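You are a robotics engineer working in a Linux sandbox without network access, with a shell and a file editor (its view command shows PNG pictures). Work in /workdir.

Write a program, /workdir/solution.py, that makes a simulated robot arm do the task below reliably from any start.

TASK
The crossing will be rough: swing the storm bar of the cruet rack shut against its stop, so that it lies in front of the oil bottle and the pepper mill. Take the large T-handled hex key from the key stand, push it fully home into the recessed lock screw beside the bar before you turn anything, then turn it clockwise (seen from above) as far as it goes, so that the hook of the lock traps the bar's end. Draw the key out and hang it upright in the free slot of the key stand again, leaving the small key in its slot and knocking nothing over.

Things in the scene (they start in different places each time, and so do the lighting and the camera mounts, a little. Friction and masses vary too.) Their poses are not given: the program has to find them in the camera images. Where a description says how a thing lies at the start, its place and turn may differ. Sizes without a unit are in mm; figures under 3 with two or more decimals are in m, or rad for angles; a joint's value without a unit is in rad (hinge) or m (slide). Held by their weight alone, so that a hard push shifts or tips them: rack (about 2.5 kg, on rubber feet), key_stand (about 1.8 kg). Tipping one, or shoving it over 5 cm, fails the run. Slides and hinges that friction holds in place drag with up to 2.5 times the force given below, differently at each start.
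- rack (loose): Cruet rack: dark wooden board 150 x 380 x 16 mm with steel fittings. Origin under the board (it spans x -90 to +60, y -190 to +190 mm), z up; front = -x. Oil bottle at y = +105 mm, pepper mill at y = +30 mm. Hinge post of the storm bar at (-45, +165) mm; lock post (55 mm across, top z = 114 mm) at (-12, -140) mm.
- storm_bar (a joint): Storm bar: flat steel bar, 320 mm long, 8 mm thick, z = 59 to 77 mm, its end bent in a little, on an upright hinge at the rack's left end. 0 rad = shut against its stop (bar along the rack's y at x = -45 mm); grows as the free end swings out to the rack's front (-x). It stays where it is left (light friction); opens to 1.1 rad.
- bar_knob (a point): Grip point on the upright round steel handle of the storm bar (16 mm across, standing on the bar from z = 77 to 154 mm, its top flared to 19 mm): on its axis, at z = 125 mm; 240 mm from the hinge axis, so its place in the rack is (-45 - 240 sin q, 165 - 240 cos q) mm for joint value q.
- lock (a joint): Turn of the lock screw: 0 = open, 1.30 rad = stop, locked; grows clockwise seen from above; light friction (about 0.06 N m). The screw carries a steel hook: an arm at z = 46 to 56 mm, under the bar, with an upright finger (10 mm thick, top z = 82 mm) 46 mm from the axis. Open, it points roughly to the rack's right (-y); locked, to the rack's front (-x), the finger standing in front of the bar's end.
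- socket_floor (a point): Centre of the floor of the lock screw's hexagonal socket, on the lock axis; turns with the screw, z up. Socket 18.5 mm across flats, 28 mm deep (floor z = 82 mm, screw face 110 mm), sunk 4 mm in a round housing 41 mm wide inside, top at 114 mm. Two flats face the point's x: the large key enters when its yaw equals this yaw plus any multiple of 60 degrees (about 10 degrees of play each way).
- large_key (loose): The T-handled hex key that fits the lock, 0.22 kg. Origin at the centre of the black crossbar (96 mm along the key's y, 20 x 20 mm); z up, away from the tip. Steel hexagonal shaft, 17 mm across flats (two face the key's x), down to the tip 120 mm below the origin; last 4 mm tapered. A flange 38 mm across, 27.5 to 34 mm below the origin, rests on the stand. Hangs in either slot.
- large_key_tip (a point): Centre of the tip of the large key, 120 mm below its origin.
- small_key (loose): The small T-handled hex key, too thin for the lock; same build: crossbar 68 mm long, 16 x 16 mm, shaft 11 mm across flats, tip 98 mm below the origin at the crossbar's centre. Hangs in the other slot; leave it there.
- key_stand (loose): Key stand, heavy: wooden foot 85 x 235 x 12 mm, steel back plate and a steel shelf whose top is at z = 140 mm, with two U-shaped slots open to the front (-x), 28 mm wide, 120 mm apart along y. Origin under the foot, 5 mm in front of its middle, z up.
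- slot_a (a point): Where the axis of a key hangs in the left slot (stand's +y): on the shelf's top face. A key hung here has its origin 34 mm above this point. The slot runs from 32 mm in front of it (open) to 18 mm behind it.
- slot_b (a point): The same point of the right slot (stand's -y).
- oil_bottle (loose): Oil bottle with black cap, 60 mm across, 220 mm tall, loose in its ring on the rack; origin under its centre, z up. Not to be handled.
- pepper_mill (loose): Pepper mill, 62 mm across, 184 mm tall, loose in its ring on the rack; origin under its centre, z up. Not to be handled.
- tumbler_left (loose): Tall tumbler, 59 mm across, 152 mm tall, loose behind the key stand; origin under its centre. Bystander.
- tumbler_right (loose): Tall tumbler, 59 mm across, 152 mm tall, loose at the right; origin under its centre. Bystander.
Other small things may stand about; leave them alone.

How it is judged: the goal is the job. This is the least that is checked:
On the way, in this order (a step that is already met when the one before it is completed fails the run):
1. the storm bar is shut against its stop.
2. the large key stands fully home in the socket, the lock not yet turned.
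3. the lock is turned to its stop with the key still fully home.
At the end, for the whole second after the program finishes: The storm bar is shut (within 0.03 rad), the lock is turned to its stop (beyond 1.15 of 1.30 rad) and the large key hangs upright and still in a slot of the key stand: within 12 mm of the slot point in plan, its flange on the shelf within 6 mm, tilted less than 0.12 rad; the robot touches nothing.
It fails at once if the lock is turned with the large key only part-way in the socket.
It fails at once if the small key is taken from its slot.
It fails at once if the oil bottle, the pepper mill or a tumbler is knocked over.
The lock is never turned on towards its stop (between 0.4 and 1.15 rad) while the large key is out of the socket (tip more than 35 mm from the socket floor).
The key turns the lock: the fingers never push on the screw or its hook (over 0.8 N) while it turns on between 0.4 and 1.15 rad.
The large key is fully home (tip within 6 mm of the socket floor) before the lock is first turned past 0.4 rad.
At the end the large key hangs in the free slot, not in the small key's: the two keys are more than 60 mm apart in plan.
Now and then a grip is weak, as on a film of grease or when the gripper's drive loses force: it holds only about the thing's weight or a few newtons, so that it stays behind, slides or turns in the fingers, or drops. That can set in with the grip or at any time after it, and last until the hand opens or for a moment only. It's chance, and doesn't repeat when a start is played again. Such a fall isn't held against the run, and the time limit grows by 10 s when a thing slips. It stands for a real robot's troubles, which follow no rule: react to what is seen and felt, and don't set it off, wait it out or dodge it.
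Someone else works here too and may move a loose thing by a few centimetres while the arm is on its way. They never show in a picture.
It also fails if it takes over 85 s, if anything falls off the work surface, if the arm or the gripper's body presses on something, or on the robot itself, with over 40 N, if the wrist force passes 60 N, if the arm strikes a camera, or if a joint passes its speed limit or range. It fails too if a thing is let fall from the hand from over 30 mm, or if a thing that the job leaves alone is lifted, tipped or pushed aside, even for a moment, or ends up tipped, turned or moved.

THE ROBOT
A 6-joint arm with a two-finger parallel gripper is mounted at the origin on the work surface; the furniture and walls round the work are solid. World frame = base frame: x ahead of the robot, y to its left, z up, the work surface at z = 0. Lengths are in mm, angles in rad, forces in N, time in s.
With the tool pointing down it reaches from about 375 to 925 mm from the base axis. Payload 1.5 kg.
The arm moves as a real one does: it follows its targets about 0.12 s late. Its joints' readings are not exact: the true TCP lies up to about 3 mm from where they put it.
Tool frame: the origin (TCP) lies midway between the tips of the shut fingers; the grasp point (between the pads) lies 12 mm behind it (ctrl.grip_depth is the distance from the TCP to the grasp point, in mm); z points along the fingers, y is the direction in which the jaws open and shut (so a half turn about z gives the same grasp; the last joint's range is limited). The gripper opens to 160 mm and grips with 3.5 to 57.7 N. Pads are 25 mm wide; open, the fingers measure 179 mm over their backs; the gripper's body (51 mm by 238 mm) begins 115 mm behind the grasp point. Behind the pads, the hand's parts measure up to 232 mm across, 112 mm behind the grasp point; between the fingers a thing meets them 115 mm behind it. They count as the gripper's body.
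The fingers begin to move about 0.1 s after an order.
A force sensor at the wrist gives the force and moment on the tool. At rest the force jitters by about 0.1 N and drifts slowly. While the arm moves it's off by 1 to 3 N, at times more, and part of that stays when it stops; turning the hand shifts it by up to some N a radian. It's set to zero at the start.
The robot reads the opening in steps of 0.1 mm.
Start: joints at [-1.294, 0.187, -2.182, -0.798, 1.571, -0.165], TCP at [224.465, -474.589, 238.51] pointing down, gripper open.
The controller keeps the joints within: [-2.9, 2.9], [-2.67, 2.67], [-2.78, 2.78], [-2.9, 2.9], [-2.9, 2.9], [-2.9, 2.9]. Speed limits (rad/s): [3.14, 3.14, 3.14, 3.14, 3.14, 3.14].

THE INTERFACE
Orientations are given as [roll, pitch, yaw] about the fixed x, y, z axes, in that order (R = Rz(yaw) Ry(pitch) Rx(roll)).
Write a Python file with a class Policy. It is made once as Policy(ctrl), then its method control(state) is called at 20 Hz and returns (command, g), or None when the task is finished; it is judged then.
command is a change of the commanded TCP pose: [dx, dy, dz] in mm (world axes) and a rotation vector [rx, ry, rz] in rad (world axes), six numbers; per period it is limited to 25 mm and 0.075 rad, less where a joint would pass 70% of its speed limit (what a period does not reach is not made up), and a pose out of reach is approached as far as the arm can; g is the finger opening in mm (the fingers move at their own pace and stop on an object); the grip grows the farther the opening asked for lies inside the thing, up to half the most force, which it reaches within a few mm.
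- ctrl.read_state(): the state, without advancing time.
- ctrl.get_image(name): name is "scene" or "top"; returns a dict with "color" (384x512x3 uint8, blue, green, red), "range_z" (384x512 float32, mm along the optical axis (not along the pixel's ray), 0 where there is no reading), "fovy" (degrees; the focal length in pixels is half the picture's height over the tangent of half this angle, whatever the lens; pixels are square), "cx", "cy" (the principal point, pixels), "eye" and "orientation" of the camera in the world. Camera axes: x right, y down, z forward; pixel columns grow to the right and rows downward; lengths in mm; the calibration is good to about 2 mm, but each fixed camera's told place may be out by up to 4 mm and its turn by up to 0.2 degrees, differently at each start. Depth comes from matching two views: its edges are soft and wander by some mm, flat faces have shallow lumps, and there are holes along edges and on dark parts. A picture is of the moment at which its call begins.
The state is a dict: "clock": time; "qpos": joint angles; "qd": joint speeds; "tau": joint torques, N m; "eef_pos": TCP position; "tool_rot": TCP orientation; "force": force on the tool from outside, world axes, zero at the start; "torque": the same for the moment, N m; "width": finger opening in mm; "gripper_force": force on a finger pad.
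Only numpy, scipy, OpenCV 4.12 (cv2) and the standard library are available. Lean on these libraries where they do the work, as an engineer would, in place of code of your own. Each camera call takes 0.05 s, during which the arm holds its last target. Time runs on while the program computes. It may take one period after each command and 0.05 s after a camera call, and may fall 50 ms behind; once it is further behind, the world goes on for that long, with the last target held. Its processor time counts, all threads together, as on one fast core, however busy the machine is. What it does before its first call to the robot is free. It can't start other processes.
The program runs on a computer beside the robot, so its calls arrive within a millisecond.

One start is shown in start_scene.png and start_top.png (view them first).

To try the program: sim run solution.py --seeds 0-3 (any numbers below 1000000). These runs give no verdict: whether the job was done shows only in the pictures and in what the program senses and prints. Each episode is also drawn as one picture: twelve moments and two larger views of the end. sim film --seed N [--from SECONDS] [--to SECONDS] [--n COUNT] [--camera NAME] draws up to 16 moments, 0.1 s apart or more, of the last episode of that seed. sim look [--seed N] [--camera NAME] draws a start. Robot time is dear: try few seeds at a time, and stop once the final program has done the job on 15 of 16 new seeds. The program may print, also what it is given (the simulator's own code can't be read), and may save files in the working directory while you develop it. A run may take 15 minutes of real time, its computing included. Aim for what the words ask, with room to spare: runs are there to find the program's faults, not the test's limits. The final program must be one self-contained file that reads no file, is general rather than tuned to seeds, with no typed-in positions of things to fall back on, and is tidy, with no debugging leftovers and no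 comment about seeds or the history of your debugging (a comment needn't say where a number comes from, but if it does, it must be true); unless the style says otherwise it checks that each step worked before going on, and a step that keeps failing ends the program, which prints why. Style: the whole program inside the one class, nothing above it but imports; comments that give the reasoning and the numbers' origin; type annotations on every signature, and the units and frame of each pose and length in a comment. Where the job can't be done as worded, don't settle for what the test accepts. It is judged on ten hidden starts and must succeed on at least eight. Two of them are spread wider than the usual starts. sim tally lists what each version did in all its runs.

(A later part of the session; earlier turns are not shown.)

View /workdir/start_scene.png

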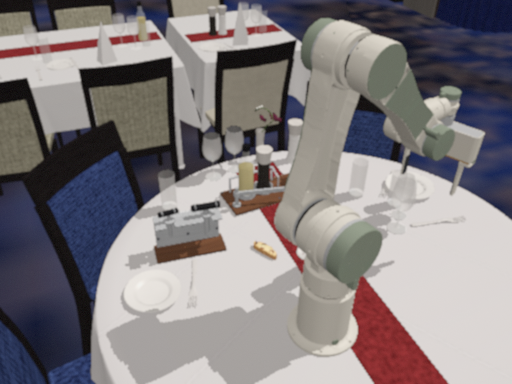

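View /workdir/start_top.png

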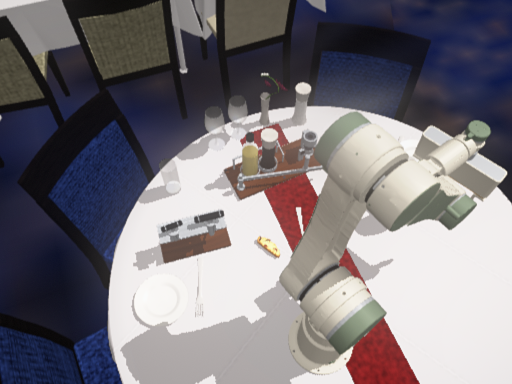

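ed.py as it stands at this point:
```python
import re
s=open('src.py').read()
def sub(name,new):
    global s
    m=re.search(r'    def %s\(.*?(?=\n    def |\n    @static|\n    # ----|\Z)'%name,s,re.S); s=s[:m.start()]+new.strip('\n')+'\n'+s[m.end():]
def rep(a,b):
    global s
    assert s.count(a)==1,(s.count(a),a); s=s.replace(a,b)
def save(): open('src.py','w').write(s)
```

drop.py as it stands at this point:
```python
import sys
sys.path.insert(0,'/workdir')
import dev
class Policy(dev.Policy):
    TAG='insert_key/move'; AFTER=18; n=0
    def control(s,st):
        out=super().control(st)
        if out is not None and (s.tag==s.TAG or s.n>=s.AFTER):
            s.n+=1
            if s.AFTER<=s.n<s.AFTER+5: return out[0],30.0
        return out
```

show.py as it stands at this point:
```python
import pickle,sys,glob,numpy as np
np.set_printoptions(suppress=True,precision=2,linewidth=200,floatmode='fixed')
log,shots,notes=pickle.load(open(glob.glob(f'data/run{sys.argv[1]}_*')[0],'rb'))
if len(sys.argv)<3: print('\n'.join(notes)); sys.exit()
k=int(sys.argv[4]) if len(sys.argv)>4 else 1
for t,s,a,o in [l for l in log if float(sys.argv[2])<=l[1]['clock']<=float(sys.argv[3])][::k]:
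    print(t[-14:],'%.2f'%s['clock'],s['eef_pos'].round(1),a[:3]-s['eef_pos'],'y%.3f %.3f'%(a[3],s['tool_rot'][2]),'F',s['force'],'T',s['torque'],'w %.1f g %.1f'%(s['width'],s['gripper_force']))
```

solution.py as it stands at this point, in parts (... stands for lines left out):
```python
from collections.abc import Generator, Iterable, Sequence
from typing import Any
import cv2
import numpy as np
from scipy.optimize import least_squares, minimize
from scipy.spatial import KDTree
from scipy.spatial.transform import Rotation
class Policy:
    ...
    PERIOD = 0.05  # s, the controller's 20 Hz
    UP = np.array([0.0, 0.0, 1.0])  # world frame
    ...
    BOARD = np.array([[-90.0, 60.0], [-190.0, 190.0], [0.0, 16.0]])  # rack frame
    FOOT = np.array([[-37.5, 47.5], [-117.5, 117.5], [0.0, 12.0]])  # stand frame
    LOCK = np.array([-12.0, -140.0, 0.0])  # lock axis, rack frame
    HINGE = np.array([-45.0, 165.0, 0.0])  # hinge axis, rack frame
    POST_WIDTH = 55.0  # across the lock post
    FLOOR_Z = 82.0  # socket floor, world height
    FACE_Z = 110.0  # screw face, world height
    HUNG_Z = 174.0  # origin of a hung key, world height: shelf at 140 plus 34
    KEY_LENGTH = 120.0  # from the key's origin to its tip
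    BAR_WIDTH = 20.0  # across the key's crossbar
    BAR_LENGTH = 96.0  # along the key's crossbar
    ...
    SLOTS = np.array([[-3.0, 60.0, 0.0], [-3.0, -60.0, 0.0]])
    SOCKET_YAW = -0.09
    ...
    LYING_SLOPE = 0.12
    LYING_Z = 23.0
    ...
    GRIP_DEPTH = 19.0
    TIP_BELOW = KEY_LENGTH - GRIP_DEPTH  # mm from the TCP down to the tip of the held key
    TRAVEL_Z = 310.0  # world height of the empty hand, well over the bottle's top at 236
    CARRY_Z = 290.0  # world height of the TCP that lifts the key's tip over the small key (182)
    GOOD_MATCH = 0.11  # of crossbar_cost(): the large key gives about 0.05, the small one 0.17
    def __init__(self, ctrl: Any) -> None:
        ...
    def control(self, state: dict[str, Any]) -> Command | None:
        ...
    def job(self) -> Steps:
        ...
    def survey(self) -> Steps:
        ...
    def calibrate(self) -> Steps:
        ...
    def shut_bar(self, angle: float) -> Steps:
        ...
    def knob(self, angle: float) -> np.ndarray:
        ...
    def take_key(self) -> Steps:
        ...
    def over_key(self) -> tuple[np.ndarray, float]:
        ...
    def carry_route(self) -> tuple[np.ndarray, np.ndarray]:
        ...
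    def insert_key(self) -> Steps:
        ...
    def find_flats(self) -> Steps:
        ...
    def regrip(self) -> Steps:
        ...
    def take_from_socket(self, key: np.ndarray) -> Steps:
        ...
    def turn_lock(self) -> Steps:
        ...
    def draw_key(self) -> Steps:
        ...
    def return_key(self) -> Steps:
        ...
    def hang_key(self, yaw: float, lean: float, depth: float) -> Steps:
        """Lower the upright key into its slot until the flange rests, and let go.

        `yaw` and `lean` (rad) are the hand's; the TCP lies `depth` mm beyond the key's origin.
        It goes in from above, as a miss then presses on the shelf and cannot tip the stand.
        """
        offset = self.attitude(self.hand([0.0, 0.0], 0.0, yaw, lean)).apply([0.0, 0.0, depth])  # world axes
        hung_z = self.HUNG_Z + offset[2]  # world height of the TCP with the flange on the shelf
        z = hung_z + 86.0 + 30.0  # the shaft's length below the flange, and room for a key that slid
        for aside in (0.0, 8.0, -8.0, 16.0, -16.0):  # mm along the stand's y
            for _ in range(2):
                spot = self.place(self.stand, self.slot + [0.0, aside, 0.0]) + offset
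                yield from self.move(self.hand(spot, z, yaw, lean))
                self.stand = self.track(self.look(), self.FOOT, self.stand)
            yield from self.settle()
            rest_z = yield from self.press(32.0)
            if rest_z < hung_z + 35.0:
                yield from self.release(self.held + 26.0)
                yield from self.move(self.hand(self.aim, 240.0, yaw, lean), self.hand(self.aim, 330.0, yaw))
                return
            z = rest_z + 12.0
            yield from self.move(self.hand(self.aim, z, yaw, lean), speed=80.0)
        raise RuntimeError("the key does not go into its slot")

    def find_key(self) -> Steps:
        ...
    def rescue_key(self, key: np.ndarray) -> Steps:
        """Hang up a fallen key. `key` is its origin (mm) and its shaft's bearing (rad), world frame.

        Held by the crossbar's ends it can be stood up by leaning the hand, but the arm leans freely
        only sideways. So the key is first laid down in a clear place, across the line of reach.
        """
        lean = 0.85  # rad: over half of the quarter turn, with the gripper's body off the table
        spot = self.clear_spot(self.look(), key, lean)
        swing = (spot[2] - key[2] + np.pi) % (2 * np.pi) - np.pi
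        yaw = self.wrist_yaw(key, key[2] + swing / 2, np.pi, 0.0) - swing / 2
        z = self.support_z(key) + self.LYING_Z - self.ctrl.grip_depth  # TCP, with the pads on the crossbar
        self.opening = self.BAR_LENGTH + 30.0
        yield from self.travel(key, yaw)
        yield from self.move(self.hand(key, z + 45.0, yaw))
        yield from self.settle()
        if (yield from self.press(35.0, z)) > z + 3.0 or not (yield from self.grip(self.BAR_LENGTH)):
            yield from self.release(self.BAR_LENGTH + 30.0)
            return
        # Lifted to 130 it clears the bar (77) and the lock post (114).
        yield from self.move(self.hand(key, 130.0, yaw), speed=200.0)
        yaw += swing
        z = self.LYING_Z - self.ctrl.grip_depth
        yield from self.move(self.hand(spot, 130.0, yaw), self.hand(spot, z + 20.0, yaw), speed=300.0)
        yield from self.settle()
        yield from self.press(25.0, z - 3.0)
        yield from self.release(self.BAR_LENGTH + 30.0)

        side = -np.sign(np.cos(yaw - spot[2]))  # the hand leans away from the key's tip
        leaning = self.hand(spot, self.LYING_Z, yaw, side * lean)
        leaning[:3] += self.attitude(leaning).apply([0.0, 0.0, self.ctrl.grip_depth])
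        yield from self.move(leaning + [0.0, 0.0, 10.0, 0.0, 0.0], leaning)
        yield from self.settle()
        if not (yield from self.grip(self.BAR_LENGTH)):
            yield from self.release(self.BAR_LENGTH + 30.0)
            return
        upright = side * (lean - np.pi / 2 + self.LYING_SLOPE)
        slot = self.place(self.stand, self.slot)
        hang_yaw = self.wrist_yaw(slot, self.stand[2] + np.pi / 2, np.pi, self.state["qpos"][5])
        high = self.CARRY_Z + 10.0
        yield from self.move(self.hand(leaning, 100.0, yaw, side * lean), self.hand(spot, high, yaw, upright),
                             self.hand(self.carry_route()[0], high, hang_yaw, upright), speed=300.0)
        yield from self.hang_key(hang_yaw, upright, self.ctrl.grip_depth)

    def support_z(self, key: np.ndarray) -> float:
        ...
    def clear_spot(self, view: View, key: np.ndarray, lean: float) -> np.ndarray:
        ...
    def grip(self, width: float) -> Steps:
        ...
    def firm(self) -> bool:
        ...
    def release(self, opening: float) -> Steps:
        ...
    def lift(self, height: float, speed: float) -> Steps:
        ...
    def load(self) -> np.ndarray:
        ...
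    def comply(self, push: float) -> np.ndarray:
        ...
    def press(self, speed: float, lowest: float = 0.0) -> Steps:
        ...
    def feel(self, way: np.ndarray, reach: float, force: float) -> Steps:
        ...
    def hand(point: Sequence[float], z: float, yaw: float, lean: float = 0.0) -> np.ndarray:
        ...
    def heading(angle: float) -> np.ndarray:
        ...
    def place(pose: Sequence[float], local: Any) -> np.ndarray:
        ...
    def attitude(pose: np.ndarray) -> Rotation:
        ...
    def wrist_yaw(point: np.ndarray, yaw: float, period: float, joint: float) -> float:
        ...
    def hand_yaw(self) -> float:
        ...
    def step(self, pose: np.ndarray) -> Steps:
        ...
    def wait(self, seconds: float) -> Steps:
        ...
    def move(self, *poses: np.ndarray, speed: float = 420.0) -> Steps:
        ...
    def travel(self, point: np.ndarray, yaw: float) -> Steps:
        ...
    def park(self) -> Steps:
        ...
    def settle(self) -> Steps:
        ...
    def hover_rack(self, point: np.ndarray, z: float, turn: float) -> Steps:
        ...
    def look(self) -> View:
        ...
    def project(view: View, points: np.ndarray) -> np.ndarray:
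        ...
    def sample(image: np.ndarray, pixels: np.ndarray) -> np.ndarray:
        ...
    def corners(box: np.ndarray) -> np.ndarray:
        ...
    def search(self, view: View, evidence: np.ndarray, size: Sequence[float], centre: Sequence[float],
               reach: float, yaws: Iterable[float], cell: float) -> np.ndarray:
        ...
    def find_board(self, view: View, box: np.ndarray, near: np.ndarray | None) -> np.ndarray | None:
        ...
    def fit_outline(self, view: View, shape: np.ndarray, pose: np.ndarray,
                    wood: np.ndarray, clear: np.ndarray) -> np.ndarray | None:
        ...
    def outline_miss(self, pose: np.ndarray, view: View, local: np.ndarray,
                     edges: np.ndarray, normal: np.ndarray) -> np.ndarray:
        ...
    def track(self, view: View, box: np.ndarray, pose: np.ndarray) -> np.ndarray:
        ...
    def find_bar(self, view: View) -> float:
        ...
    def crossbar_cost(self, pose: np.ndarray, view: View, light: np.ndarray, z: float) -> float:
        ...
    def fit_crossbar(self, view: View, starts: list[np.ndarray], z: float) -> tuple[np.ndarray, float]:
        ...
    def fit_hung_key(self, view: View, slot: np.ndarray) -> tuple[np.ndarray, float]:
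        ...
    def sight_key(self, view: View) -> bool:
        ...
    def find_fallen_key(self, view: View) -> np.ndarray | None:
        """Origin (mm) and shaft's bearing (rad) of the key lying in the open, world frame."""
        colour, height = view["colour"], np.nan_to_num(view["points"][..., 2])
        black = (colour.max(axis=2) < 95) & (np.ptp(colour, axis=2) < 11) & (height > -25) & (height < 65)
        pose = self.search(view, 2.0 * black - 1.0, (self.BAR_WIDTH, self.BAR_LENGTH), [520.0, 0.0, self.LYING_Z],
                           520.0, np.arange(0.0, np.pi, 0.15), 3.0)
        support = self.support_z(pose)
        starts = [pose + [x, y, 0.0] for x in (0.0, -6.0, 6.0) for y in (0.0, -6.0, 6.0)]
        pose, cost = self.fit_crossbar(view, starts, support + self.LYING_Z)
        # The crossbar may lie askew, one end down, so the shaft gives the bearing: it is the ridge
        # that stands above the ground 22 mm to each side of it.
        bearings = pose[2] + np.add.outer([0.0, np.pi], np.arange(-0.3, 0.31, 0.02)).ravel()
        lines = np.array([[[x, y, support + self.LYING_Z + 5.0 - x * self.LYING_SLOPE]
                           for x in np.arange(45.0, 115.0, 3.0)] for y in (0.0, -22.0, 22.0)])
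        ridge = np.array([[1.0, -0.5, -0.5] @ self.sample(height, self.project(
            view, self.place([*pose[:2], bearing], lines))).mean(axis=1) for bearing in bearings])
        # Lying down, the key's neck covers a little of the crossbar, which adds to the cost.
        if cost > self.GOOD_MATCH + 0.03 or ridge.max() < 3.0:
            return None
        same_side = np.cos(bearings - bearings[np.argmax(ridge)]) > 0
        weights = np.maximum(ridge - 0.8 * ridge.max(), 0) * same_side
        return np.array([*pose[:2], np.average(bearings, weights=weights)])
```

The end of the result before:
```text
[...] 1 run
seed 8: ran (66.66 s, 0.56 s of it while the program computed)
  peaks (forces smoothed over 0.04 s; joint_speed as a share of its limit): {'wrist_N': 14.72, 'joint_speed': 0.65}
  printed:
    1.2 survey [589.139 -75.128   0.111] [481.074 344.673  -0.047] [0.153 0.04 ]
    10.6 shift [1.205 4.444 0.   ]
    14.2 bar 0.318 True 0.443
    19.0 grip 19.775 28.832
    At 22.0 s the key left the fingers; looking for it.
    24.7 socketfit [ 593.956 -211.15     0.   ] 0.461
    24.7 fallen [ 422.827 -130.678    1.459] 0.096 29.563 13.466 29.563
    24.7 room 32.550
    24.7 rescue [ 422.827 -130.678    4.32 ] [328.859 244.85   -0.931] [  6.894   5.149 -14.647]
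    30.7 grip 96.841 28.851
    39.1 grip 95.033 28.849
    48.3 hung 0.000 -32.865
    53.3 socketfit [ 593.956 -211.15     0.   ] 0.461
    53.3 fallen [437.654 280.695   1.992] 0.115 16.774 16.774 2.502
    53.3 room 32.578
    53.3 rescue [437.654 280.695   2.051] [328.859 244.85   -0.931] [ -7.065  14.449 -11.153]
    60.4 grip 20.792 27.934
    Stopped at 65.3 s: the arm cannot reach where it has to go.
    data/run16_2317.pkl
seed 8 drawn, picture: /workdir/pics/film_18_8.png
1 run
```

```bash
cd /workdir; cat > vs.py <<'E'
import pickle,glob,sys,cv2,numpy as np
log,shots,_=pickle.load(open(glob.glob(f'data/run{sys.argv[1]}_*')[0],'rb'))
T=[]
for t,c,n,im in shots:
    if c>=float(sys.argv[2]):
        x=cv2.resize(im['color'][120:300,130:370],None,fx=2.5,fy=2.5,interpolation=cv2.INTER_CUBIC); cv2.putText(x,'%s %.1f'%(t,c),(5,20),0,.7,(0,255,0),2); T.append(x)
T=T[:12]
while len(T)%3: T.append(T[0]*0)
cv2.imwrite('o.png',np.vstack([np.hstack(T[i:i+3]) for i in range(0,len(T),3)]))
E
python3 vs.py 16 23; python3 show.py 15 22.6 25 3; python3 show.py 16 61 66 6; sim film --seed 8 --from 33 --to 49 --n 16 --camera scene
```

View /workdir/o.png

```text
_key/grip/wait 22.62 [527.10 375.50 155.20] [ 1.76  1.21 -0.19] y-1.429 -1.430 F [ 0.11 -0.07 -1.28] T [ 0.02 -0.00  0.01] w 56.0 g 0.0
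_key/grip/wait 22.77 [528.30 376.10 153.50] [0.60 0.55 1.54] y-1.429 -1.429 F [-0.07  0.17  0.40] T [ 0.04  0.01 -0.01] w 56.0 g 0.0
_key/grip/wait 22.92 [528.60 376.20 153.90] [0.34 0.45 1.11] y-1.429 -1.429 F [-0.10  0.35  0.12] T [0.03 0.02 0.00] w 56.0 g 0.0
_key/grip/wait 23.07 [528.70 376.30 154.20] [0.23 0.39 0.79] y-1.429 -1.429 F [-0.16 -0.10  0.14] T [0.00 0.01 0.01] w 34.0 g 0.0
_key/grip/wait 23.22 [528.90 376.40 154.40] [0.02 0.33 0.57] y-1.429 -1.429 F [ 0.36 -0.05  0.41] T [-0.01 -0.01  0.01] w 19.9 g 28.8
take_key/lift 23.37 [528.90 376.30 154.40] [0.04 0.35 1.08] y-1.429 -1.429 F [0.34 0.07 0.22] T [ 0.02 -0.06  0.01] w 19.9 g 28.8
take_key/lift 23.62 [528.50 376.10 154.40] [0.45 0.57 5.55] y-1.429 -1.430 F [ 0.61 -0.02 -0.96] T [ 0.07 -0.08  0.03] w 19.9 g 28.8
take_key/lift 23.77 [526.90 375.30 156.90] [ 2.02  1.40 12.11] y-1.429 -1.430 F [-0.47 -0.12 -3.18] T [-0.00  0.02  0.00] w 19.9 g 28.8
take_key/lift 23.92 [528.20 376.00 167.30] [ 0.69  0.69 15.20] y-1.429 -1.430 F [ 0.05  0.19 -2.53] T [ 0.03 -0.02  0.01] w 19.9 g 28.8
take_key/lift 24.07 [528.30 376.10 180.80] [ 0.62  0.64 16.73] y-1.429 -1.430 F [ 0.11 -0.05 -2.08] T [-0.00  0.02  0.01] w 19.9 g 28.8
take_key/lift 24.22 [528.80 376.30 196.40] [ 0.12  0.38 16.07] y-1.429 -1.430 F [-0.08 -0.24 -2.25] T [ 0.02 -0.01 -0.00] w 19.9 g 28.8
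take_key/lift 24.37 [528.50 376.20 211.00] [ 0.38  0.52 16.51] y-1.429 -1.430 F [ 0.26  0.05 -2.12] T [0.01 0.00 0.01] w 19.9 g 28.8
take_key/move 24.52 [528.90 376.50 225.80] [ 0.01  0.25 12.99] y-1.429 -1.429 F [-0.09 -0.20 -1.69] T [0.02 0.02 0.01] w 19.9 g 28.8
take_key/move 24.67 [527.10 375.50 235.50] [ 1.79  1.18 25.79] y-1.429 -1.430 F [-0.44  0.71 -4.38] T [ 0.08  0.03 -0.01] w 19.9 g 28.9
take_key/move 24.82 [528.00 376.00 257.90] [ 0.93  0.73 24.64] y-1.429 -1.430 F [-0.14 -0.33 -1.01] T [ 0.03 -0.01  0.02] w 19.9 g 28.8
take_key/move 24.97 [528.70 376.40 280.40] [0.20 0.30 9.58] y-1.429 -1.429 F [ 0.55 -0.29 -1.56] T [ 0.01  0.00 -0.00] w 19.9 g 28.9
relay_key/move 61.01 [403.20 263.00 103.50] [ 2.22  1.10 45.03] y0.463 0.480 F [ 2.06  0.84 -2.85] T [-0.06  0.07 -0.02] w 20.8 g 27.9
relay_key/move 61.31 [401.70 264.10 171.30] [0.33 0.19 8.67] y0.249 0.389 F [ 0.53  2.65 -2.42] T [0.53 0.39 0.13] w 19.9 g 28.9
relay_key/move 61.61 [398.80 266.90 182.30] [-2.14 -2.39 -2.27] y-0.081 0.099 F [ 2.50  4.72 -0.44] T [ 1.49 -0.43  0.34] w 19.9 g 28.9
relay_key/move 61.91 [391.90 266.00 180.50] [-0.49 -1.22 -0.48] y-0.411 -0.231 F [ 1.54  4.48 -1.51] T [ 1.34 -0.15  0.30] w 19.9 g 28.9
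relay_key/move 62.21 [386.00 263.00 179.00] [0.09 1.99 0.97] y-0.741 -0.565 F [ 0.80  0.15 -1.90] T [-0.02  0.12 -0.00] w 19.9 g 28.8
relay_key/move 62.51 [380.90 263.30 179.20] [-0.14  1.98  0.80] y-1.071 -0.896 F [ 0.73 -0.25 -2.33] T [ 0.01  0.09 -0.02] w 19.9 g 28.8
relay_key/move 62.81 [375.60 263.60 179.30] [-0.18  1.92  0.74] y-1.401 -1.226 F [ 0.31 -0.29 -2.61] T [0.03 0.11 0.01] w 19.9 g 28.8
relay_key/move 63.11 [370.30 264.00 179.30] [-0.20  1.81  0.68] y-1.731 -1.556 F [ 0.58  0.73 -2.11] T [ 0.06  0.08 -0.00] w 19.9 g 28.8
relay_key/move 63.41 [365.10 264.30 179.40] [-0.24  1.73  0.61] y-2.061 -1.886 F [-0.66  0.25 -2.18] T [ 0.09  0.04 -0.01] w 19.9 g 28.8
relay_key/move 63.71 [359.80 264.60 179.50] [-0.10  1.69 -3.18] y-2.377 -2.216 F [ 0.11  0.15 -2.28] T [0.08 0.06 0.00] w 19.9 g 28.8
relay_key/move 64.01 [359.70 264.00 160.90] [ -1.96   2.38 -40.79] y-2.502 -2.451 F [ 0.10  2.88 -0.66] T [0.22 0.10 0.01] w 19.9 g 28.9
relay_key/move 64.31 [362.20 255.20  80.70] [ -4.43  11.17 -32.39] y-2.502 -2.484 F [ 0.04  1.44 -3.59] T [ 0.08 -0.00  0.03] w 19.9 g 28.9
ey/settle/wait 64.61 [363.00 256.20  37.90] [-5.31 10.12 -1.38] y-2.502 -2.484 F [1.83 3.24 4.85] T [ 0.36 -0.01 -0.04] w 19.9 g 28.9
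lay_key/settle 64.91 [363.10 256.00  37.30] [-5.35 10.39 -0.77] y-2.502 -2.484 F [-0.60  2.22  4.64] T [ 0.11  0.54 -0.05] w 19.9 g 28.9
lay_key/settle 65.21 [362.80 255.00  36.30] [-5.11 11.30  0.17] y-2.502 -2.485 F [0.97 3.07 6.27] T [ 0.37  0.07 -0.03] w 19.9 g 28.9
picture: /workdir/pics/part_2_8.png
```

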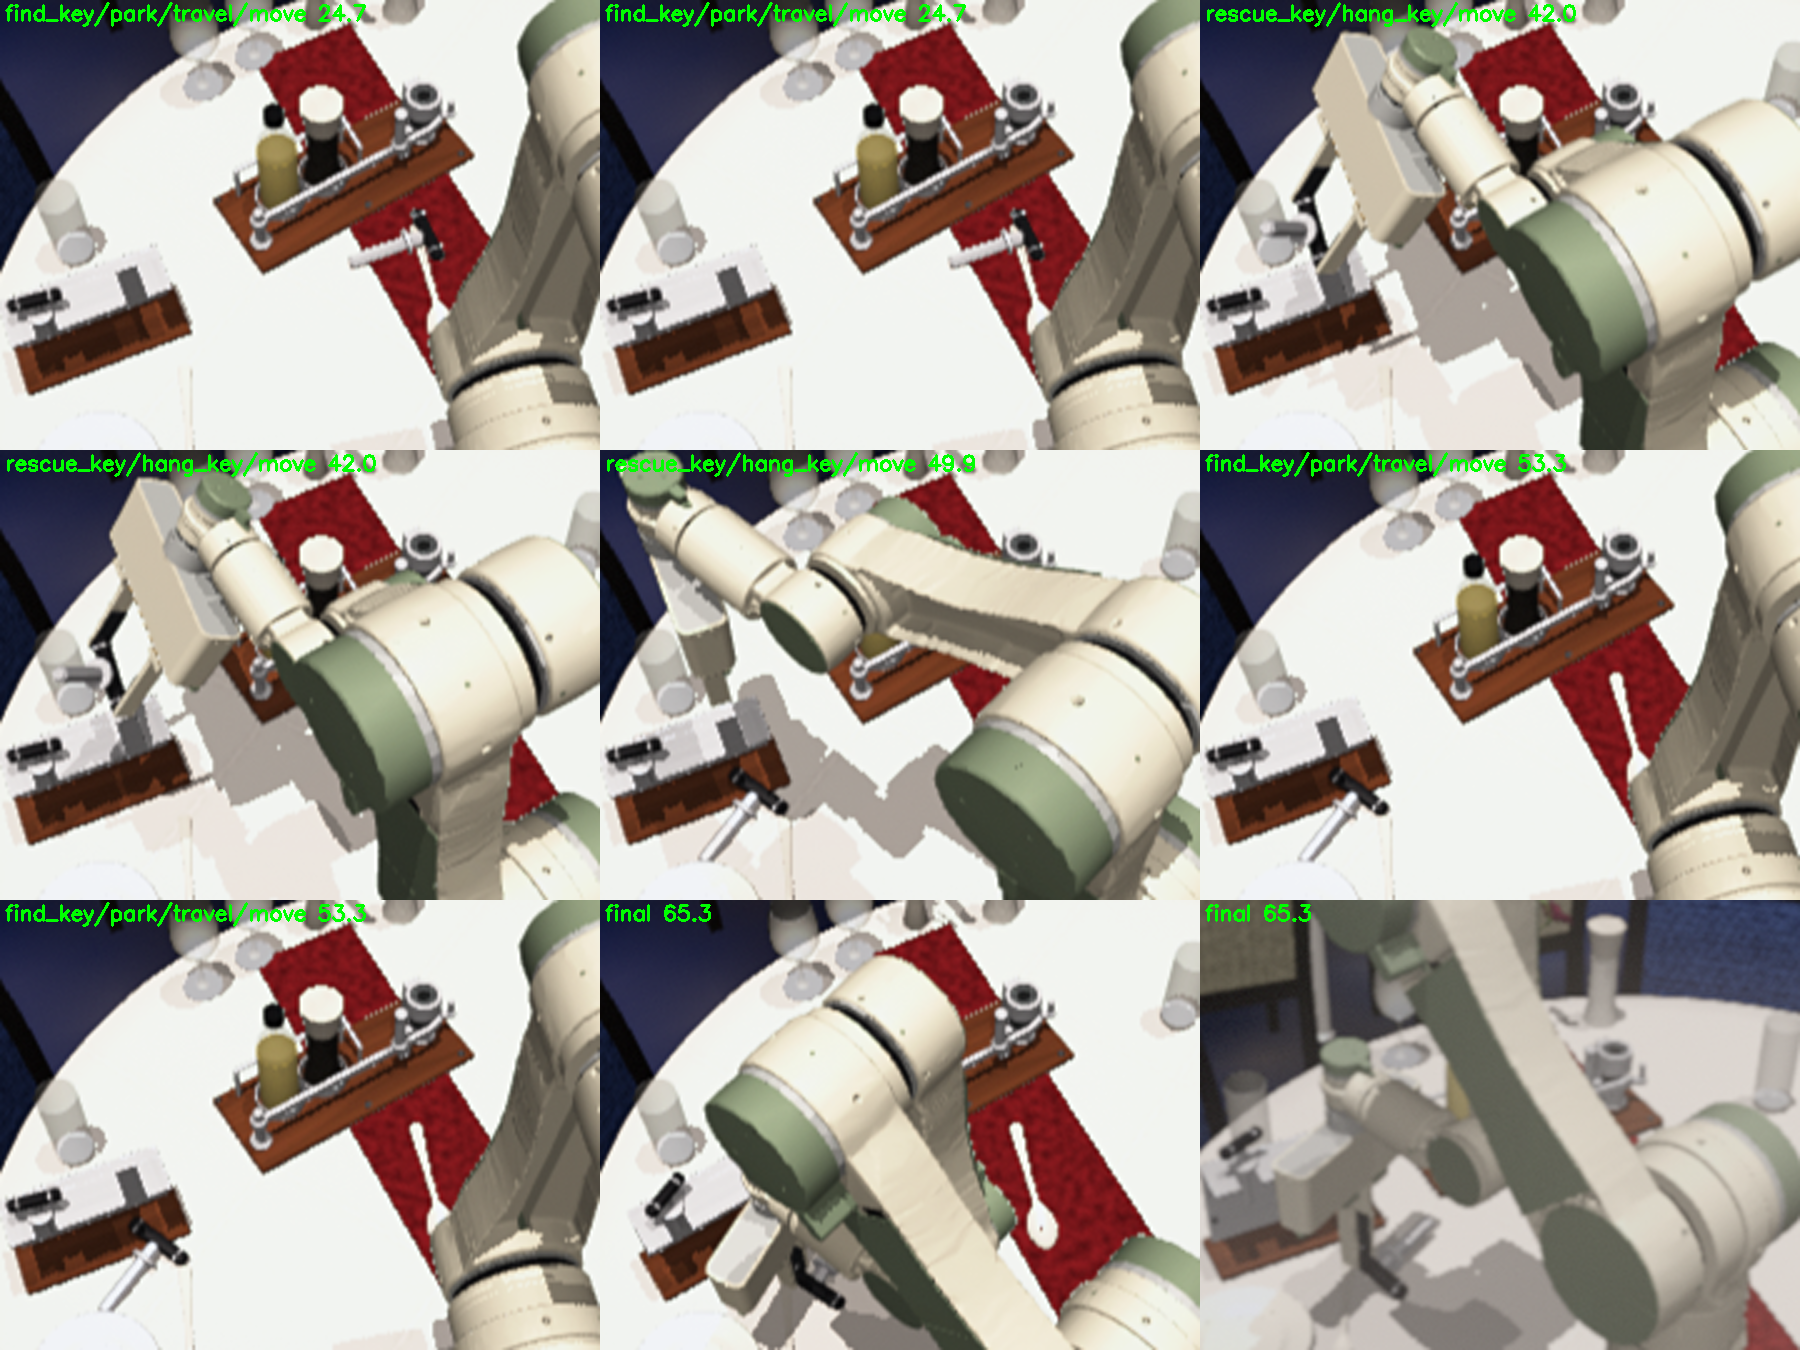

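```bash
cd /workdir; python3 - <<'E'
from ed import *
rep('''        ridge = np.array([[1.0, -0.5, -0.5] @ self.sample(height, self.project(
            view, self.place([*pose[:2], bearing], lines))).mean(axis=1) for bearing in bearings])
''','''        ridge = np.zeros(len(bearings))  # mm
        for i, bearing in enumerate(bearings):
            shaft, left, right = self.sample(height, self.project(view, self.place([*pose[:2], bearing], lines)))
            rise = np.clip(shaft - (left + right) / 2, -10.0, 25.0)
            ridge[i] = np.mean(rise * (shaft < support + 45.0))  # anything higher is not the key
''')
rep('''        # At 180 the key and the fingers pass over the bar's handle (154).
        point = self.place(spot, [0.0, along, 0.0])
        yield from self.move(self.hand(pick, 180.0, yaw), self.hand(point, 180.0, yaw + swing),
                             self.hand(point, low + 25.0, yaw + swing), speed=300.0)
''','''        # At 260 the key swings above the small key (182) and the bottle (236).
        point = self.place(spot, [0.0, along, 0.0])
        yield from self.move(self.hand(pick, 260.0, yaw), self.hand(point, 260.0, yaw + swing),
                             self.hand(point, low + 20.0, yaw + swing), speed=350.0)
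''')
rep('''        self.note("room", room.max())
''','''        # The last joint has to give the swing less what the first joint gives; 2.3 rad always fit.
        twist = spots[:, 2] - key[2] - np.arctan2(spots[:, 1], spots[:, 0]) + np.arctan2(key[1], key[0])
        room[np.cos(twist) < np.cos(2.3)] = 0.0
        self.note("room", room.max())
''')
rep('''- 100.0 * np.cos(spots[:, 2] - key[2])''','''- 100.0 * np.cos(twist)''')
rep('''        swing = (spot[2] - key[2] + np.pi) % (2 * np.pi) - np.pi
''','''        orbit = self.wrist_joint(spot, 0.0) - self.wrist_joint(key, 0.0)  # rad that the first joint turns
        swing = orbit + (spot[2] - key[2] - orbit + np.pi) % (2 * np.pi) - np.pi
''')
rep('''        twist = spots[:, 2] - key[2] - np.arctan2(spots[:, 1], spots[:, 0]) + np.arctan2(key[1], key[0])
''','''        twist = np.array([self.wrist_joint(spot, spot[2]) for spot in spots]) - self.wrist_joint(key, key[2])
''')
rep('''        yaw = self.wrist_yaw((key + spot) / 2, pick[3] + swing / 2, np.pi, 0.0) - swing / 2
''','''        yaw = self.wrist_yaw(key, pick[3], np.pi, (swing - orbit) / 2)
''')
rep('''            rest_z = yield from self.press(32.0)
            self.note("hung", aside, rest_z - hung_z)
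            if rest_z < hung_z + 35.0:
''','''            rest_z = yield from self.press(32.0, hung_z - 20.0)
            self.note("hung", aside, rest_z - hung_z)
            if rest_z < hung_z - 17.0:  # further than the key can slide up the fingers
                raise RuntimeError("the key's flange does not meet the shelf")
            if rest_z < hung_z + 35.0:
''')
save()
E
cat > off.py <<'E'
import pickle,glob,numpy as np,src,cv2,time,sys
np.set_printoptions(suppress=True,precision=3,linewidth=200)
class C:
    grip_depth=11.5
    def get_image(s,n): return s.im
log,shots,_=pickle.load(open(glob.glob(f'data/run16_*')[0],'rb'))
c=C(); p=src.Policy(c); p.note=print; T=[]
for t,cl,n,im in [s for s in shots if 'park' in s[0]][1::2]:
    c.im=im; v=p.look(); p.rack=p.find_board(v,p.BOARD,None); k=p.find_fallen_key(v); print(cl,k)
    if k is not None: t=time.time(); print(p.clear_spot(p.obstacles(v,k),k),time.time()-t)
E
python3 off.py; sim run drop.py --seeds 8
```

```text
outline [589.34  -75.094   0.113] 183 0.1781265701851823 [0.213 0.289]
fallen [ 421.779 -135.179    1.454] 0.09521393720876727 12.81092357635498 12.81092357635498 0.8080310225486755
24.7333 [ 421.779 -135.179    1.42 ]
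room 12.554191564087297
[377.635 159.662   1.971] 0.06742644309997559
outline [589.295 -75.083   0.112] 188 0.20640931018608655 [0.215 0.29 ]
fallen [436.387 276.3     1.998] 0.11443895370146966 17.765684127807617 17.765684127807617 3.705638885498047
53.3417 [436.387 276.3     2.056]
room 12.233250494647677
[377.635 159.662   1.971] 0.06724691390991211
seed 8: stopped at 105.01 s: out of time (105.01 s, 0.72 s of it while the program computed)
  peaks (forces smoothed over 0.04 s; joint_speed as a share of its limit): {'wrist_N': 14.72, 'joint_speed': 0.7}
  printed:
    1.2 survey [589.139 -75.128   0.111] [481.074 344.673  -0.047] [0.153 0.04 ]
    10.6 shift [1.198 4.439 0.   ]
    14.2 bar 0.318 True 0.446
    19.0 grip 19.775 28.821
    At 22.0 s the key left the fingers; looking for it.
    24.7 socketfit [ 593.949 -211.156    0.   ] 0.461
    24.7 fallen [ 411.986 -161.207    1.289] 0.110 12.481 12.481 1.157
    24.7 room 14.050
    24.7 rescue [ 411.986 -161.207    1.294] [377.635 159.662   1.971] [-11.813 -13.873   3.432]
    30.7 grip 20.566 28.138
    40.4 grip 97.406 7.253
    44.8 socketfit [ 593.949 -211.156    0.   ] 0.461
    44.8 fallen [377.485 164.618   1.989] 0.108 16.435 16.435 2.317
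    44.8 room 13.081
    44.8 rescue [377.485 164.618   2.   ] [377.635 159.662   1.971] [19.962 20.    20.   ]
    51.5 grip 20.001 5.792
    55.8 socketfit [ 593.949 -211.156    0.   ] 0.461
    55.8 fallen [374.871 169.415   2.027] 0.108 15.017 15.017 2.375
    55.8 room 14.244
    55.8 rescue [374.871 169.415   2.028] [377.635 159.662   1.971] [13.63 20.   20.  ]
    62.4 grip 20.566 28.762
    71.2 grip 96.841 28.850
    78.9 hung 0.000 -1.053
    85.3 grip 19.775 28.835
    91.7 pressed 0 0 107.895
    94.7 pressed -5 0 84.575
    94.7 home 84.575 [-0.222  0.064]
    97.2 turned 1.490 0.154 -0.069
seed 8 drawn, picture: /workdir/pics/film_19_8.png
1 run
```

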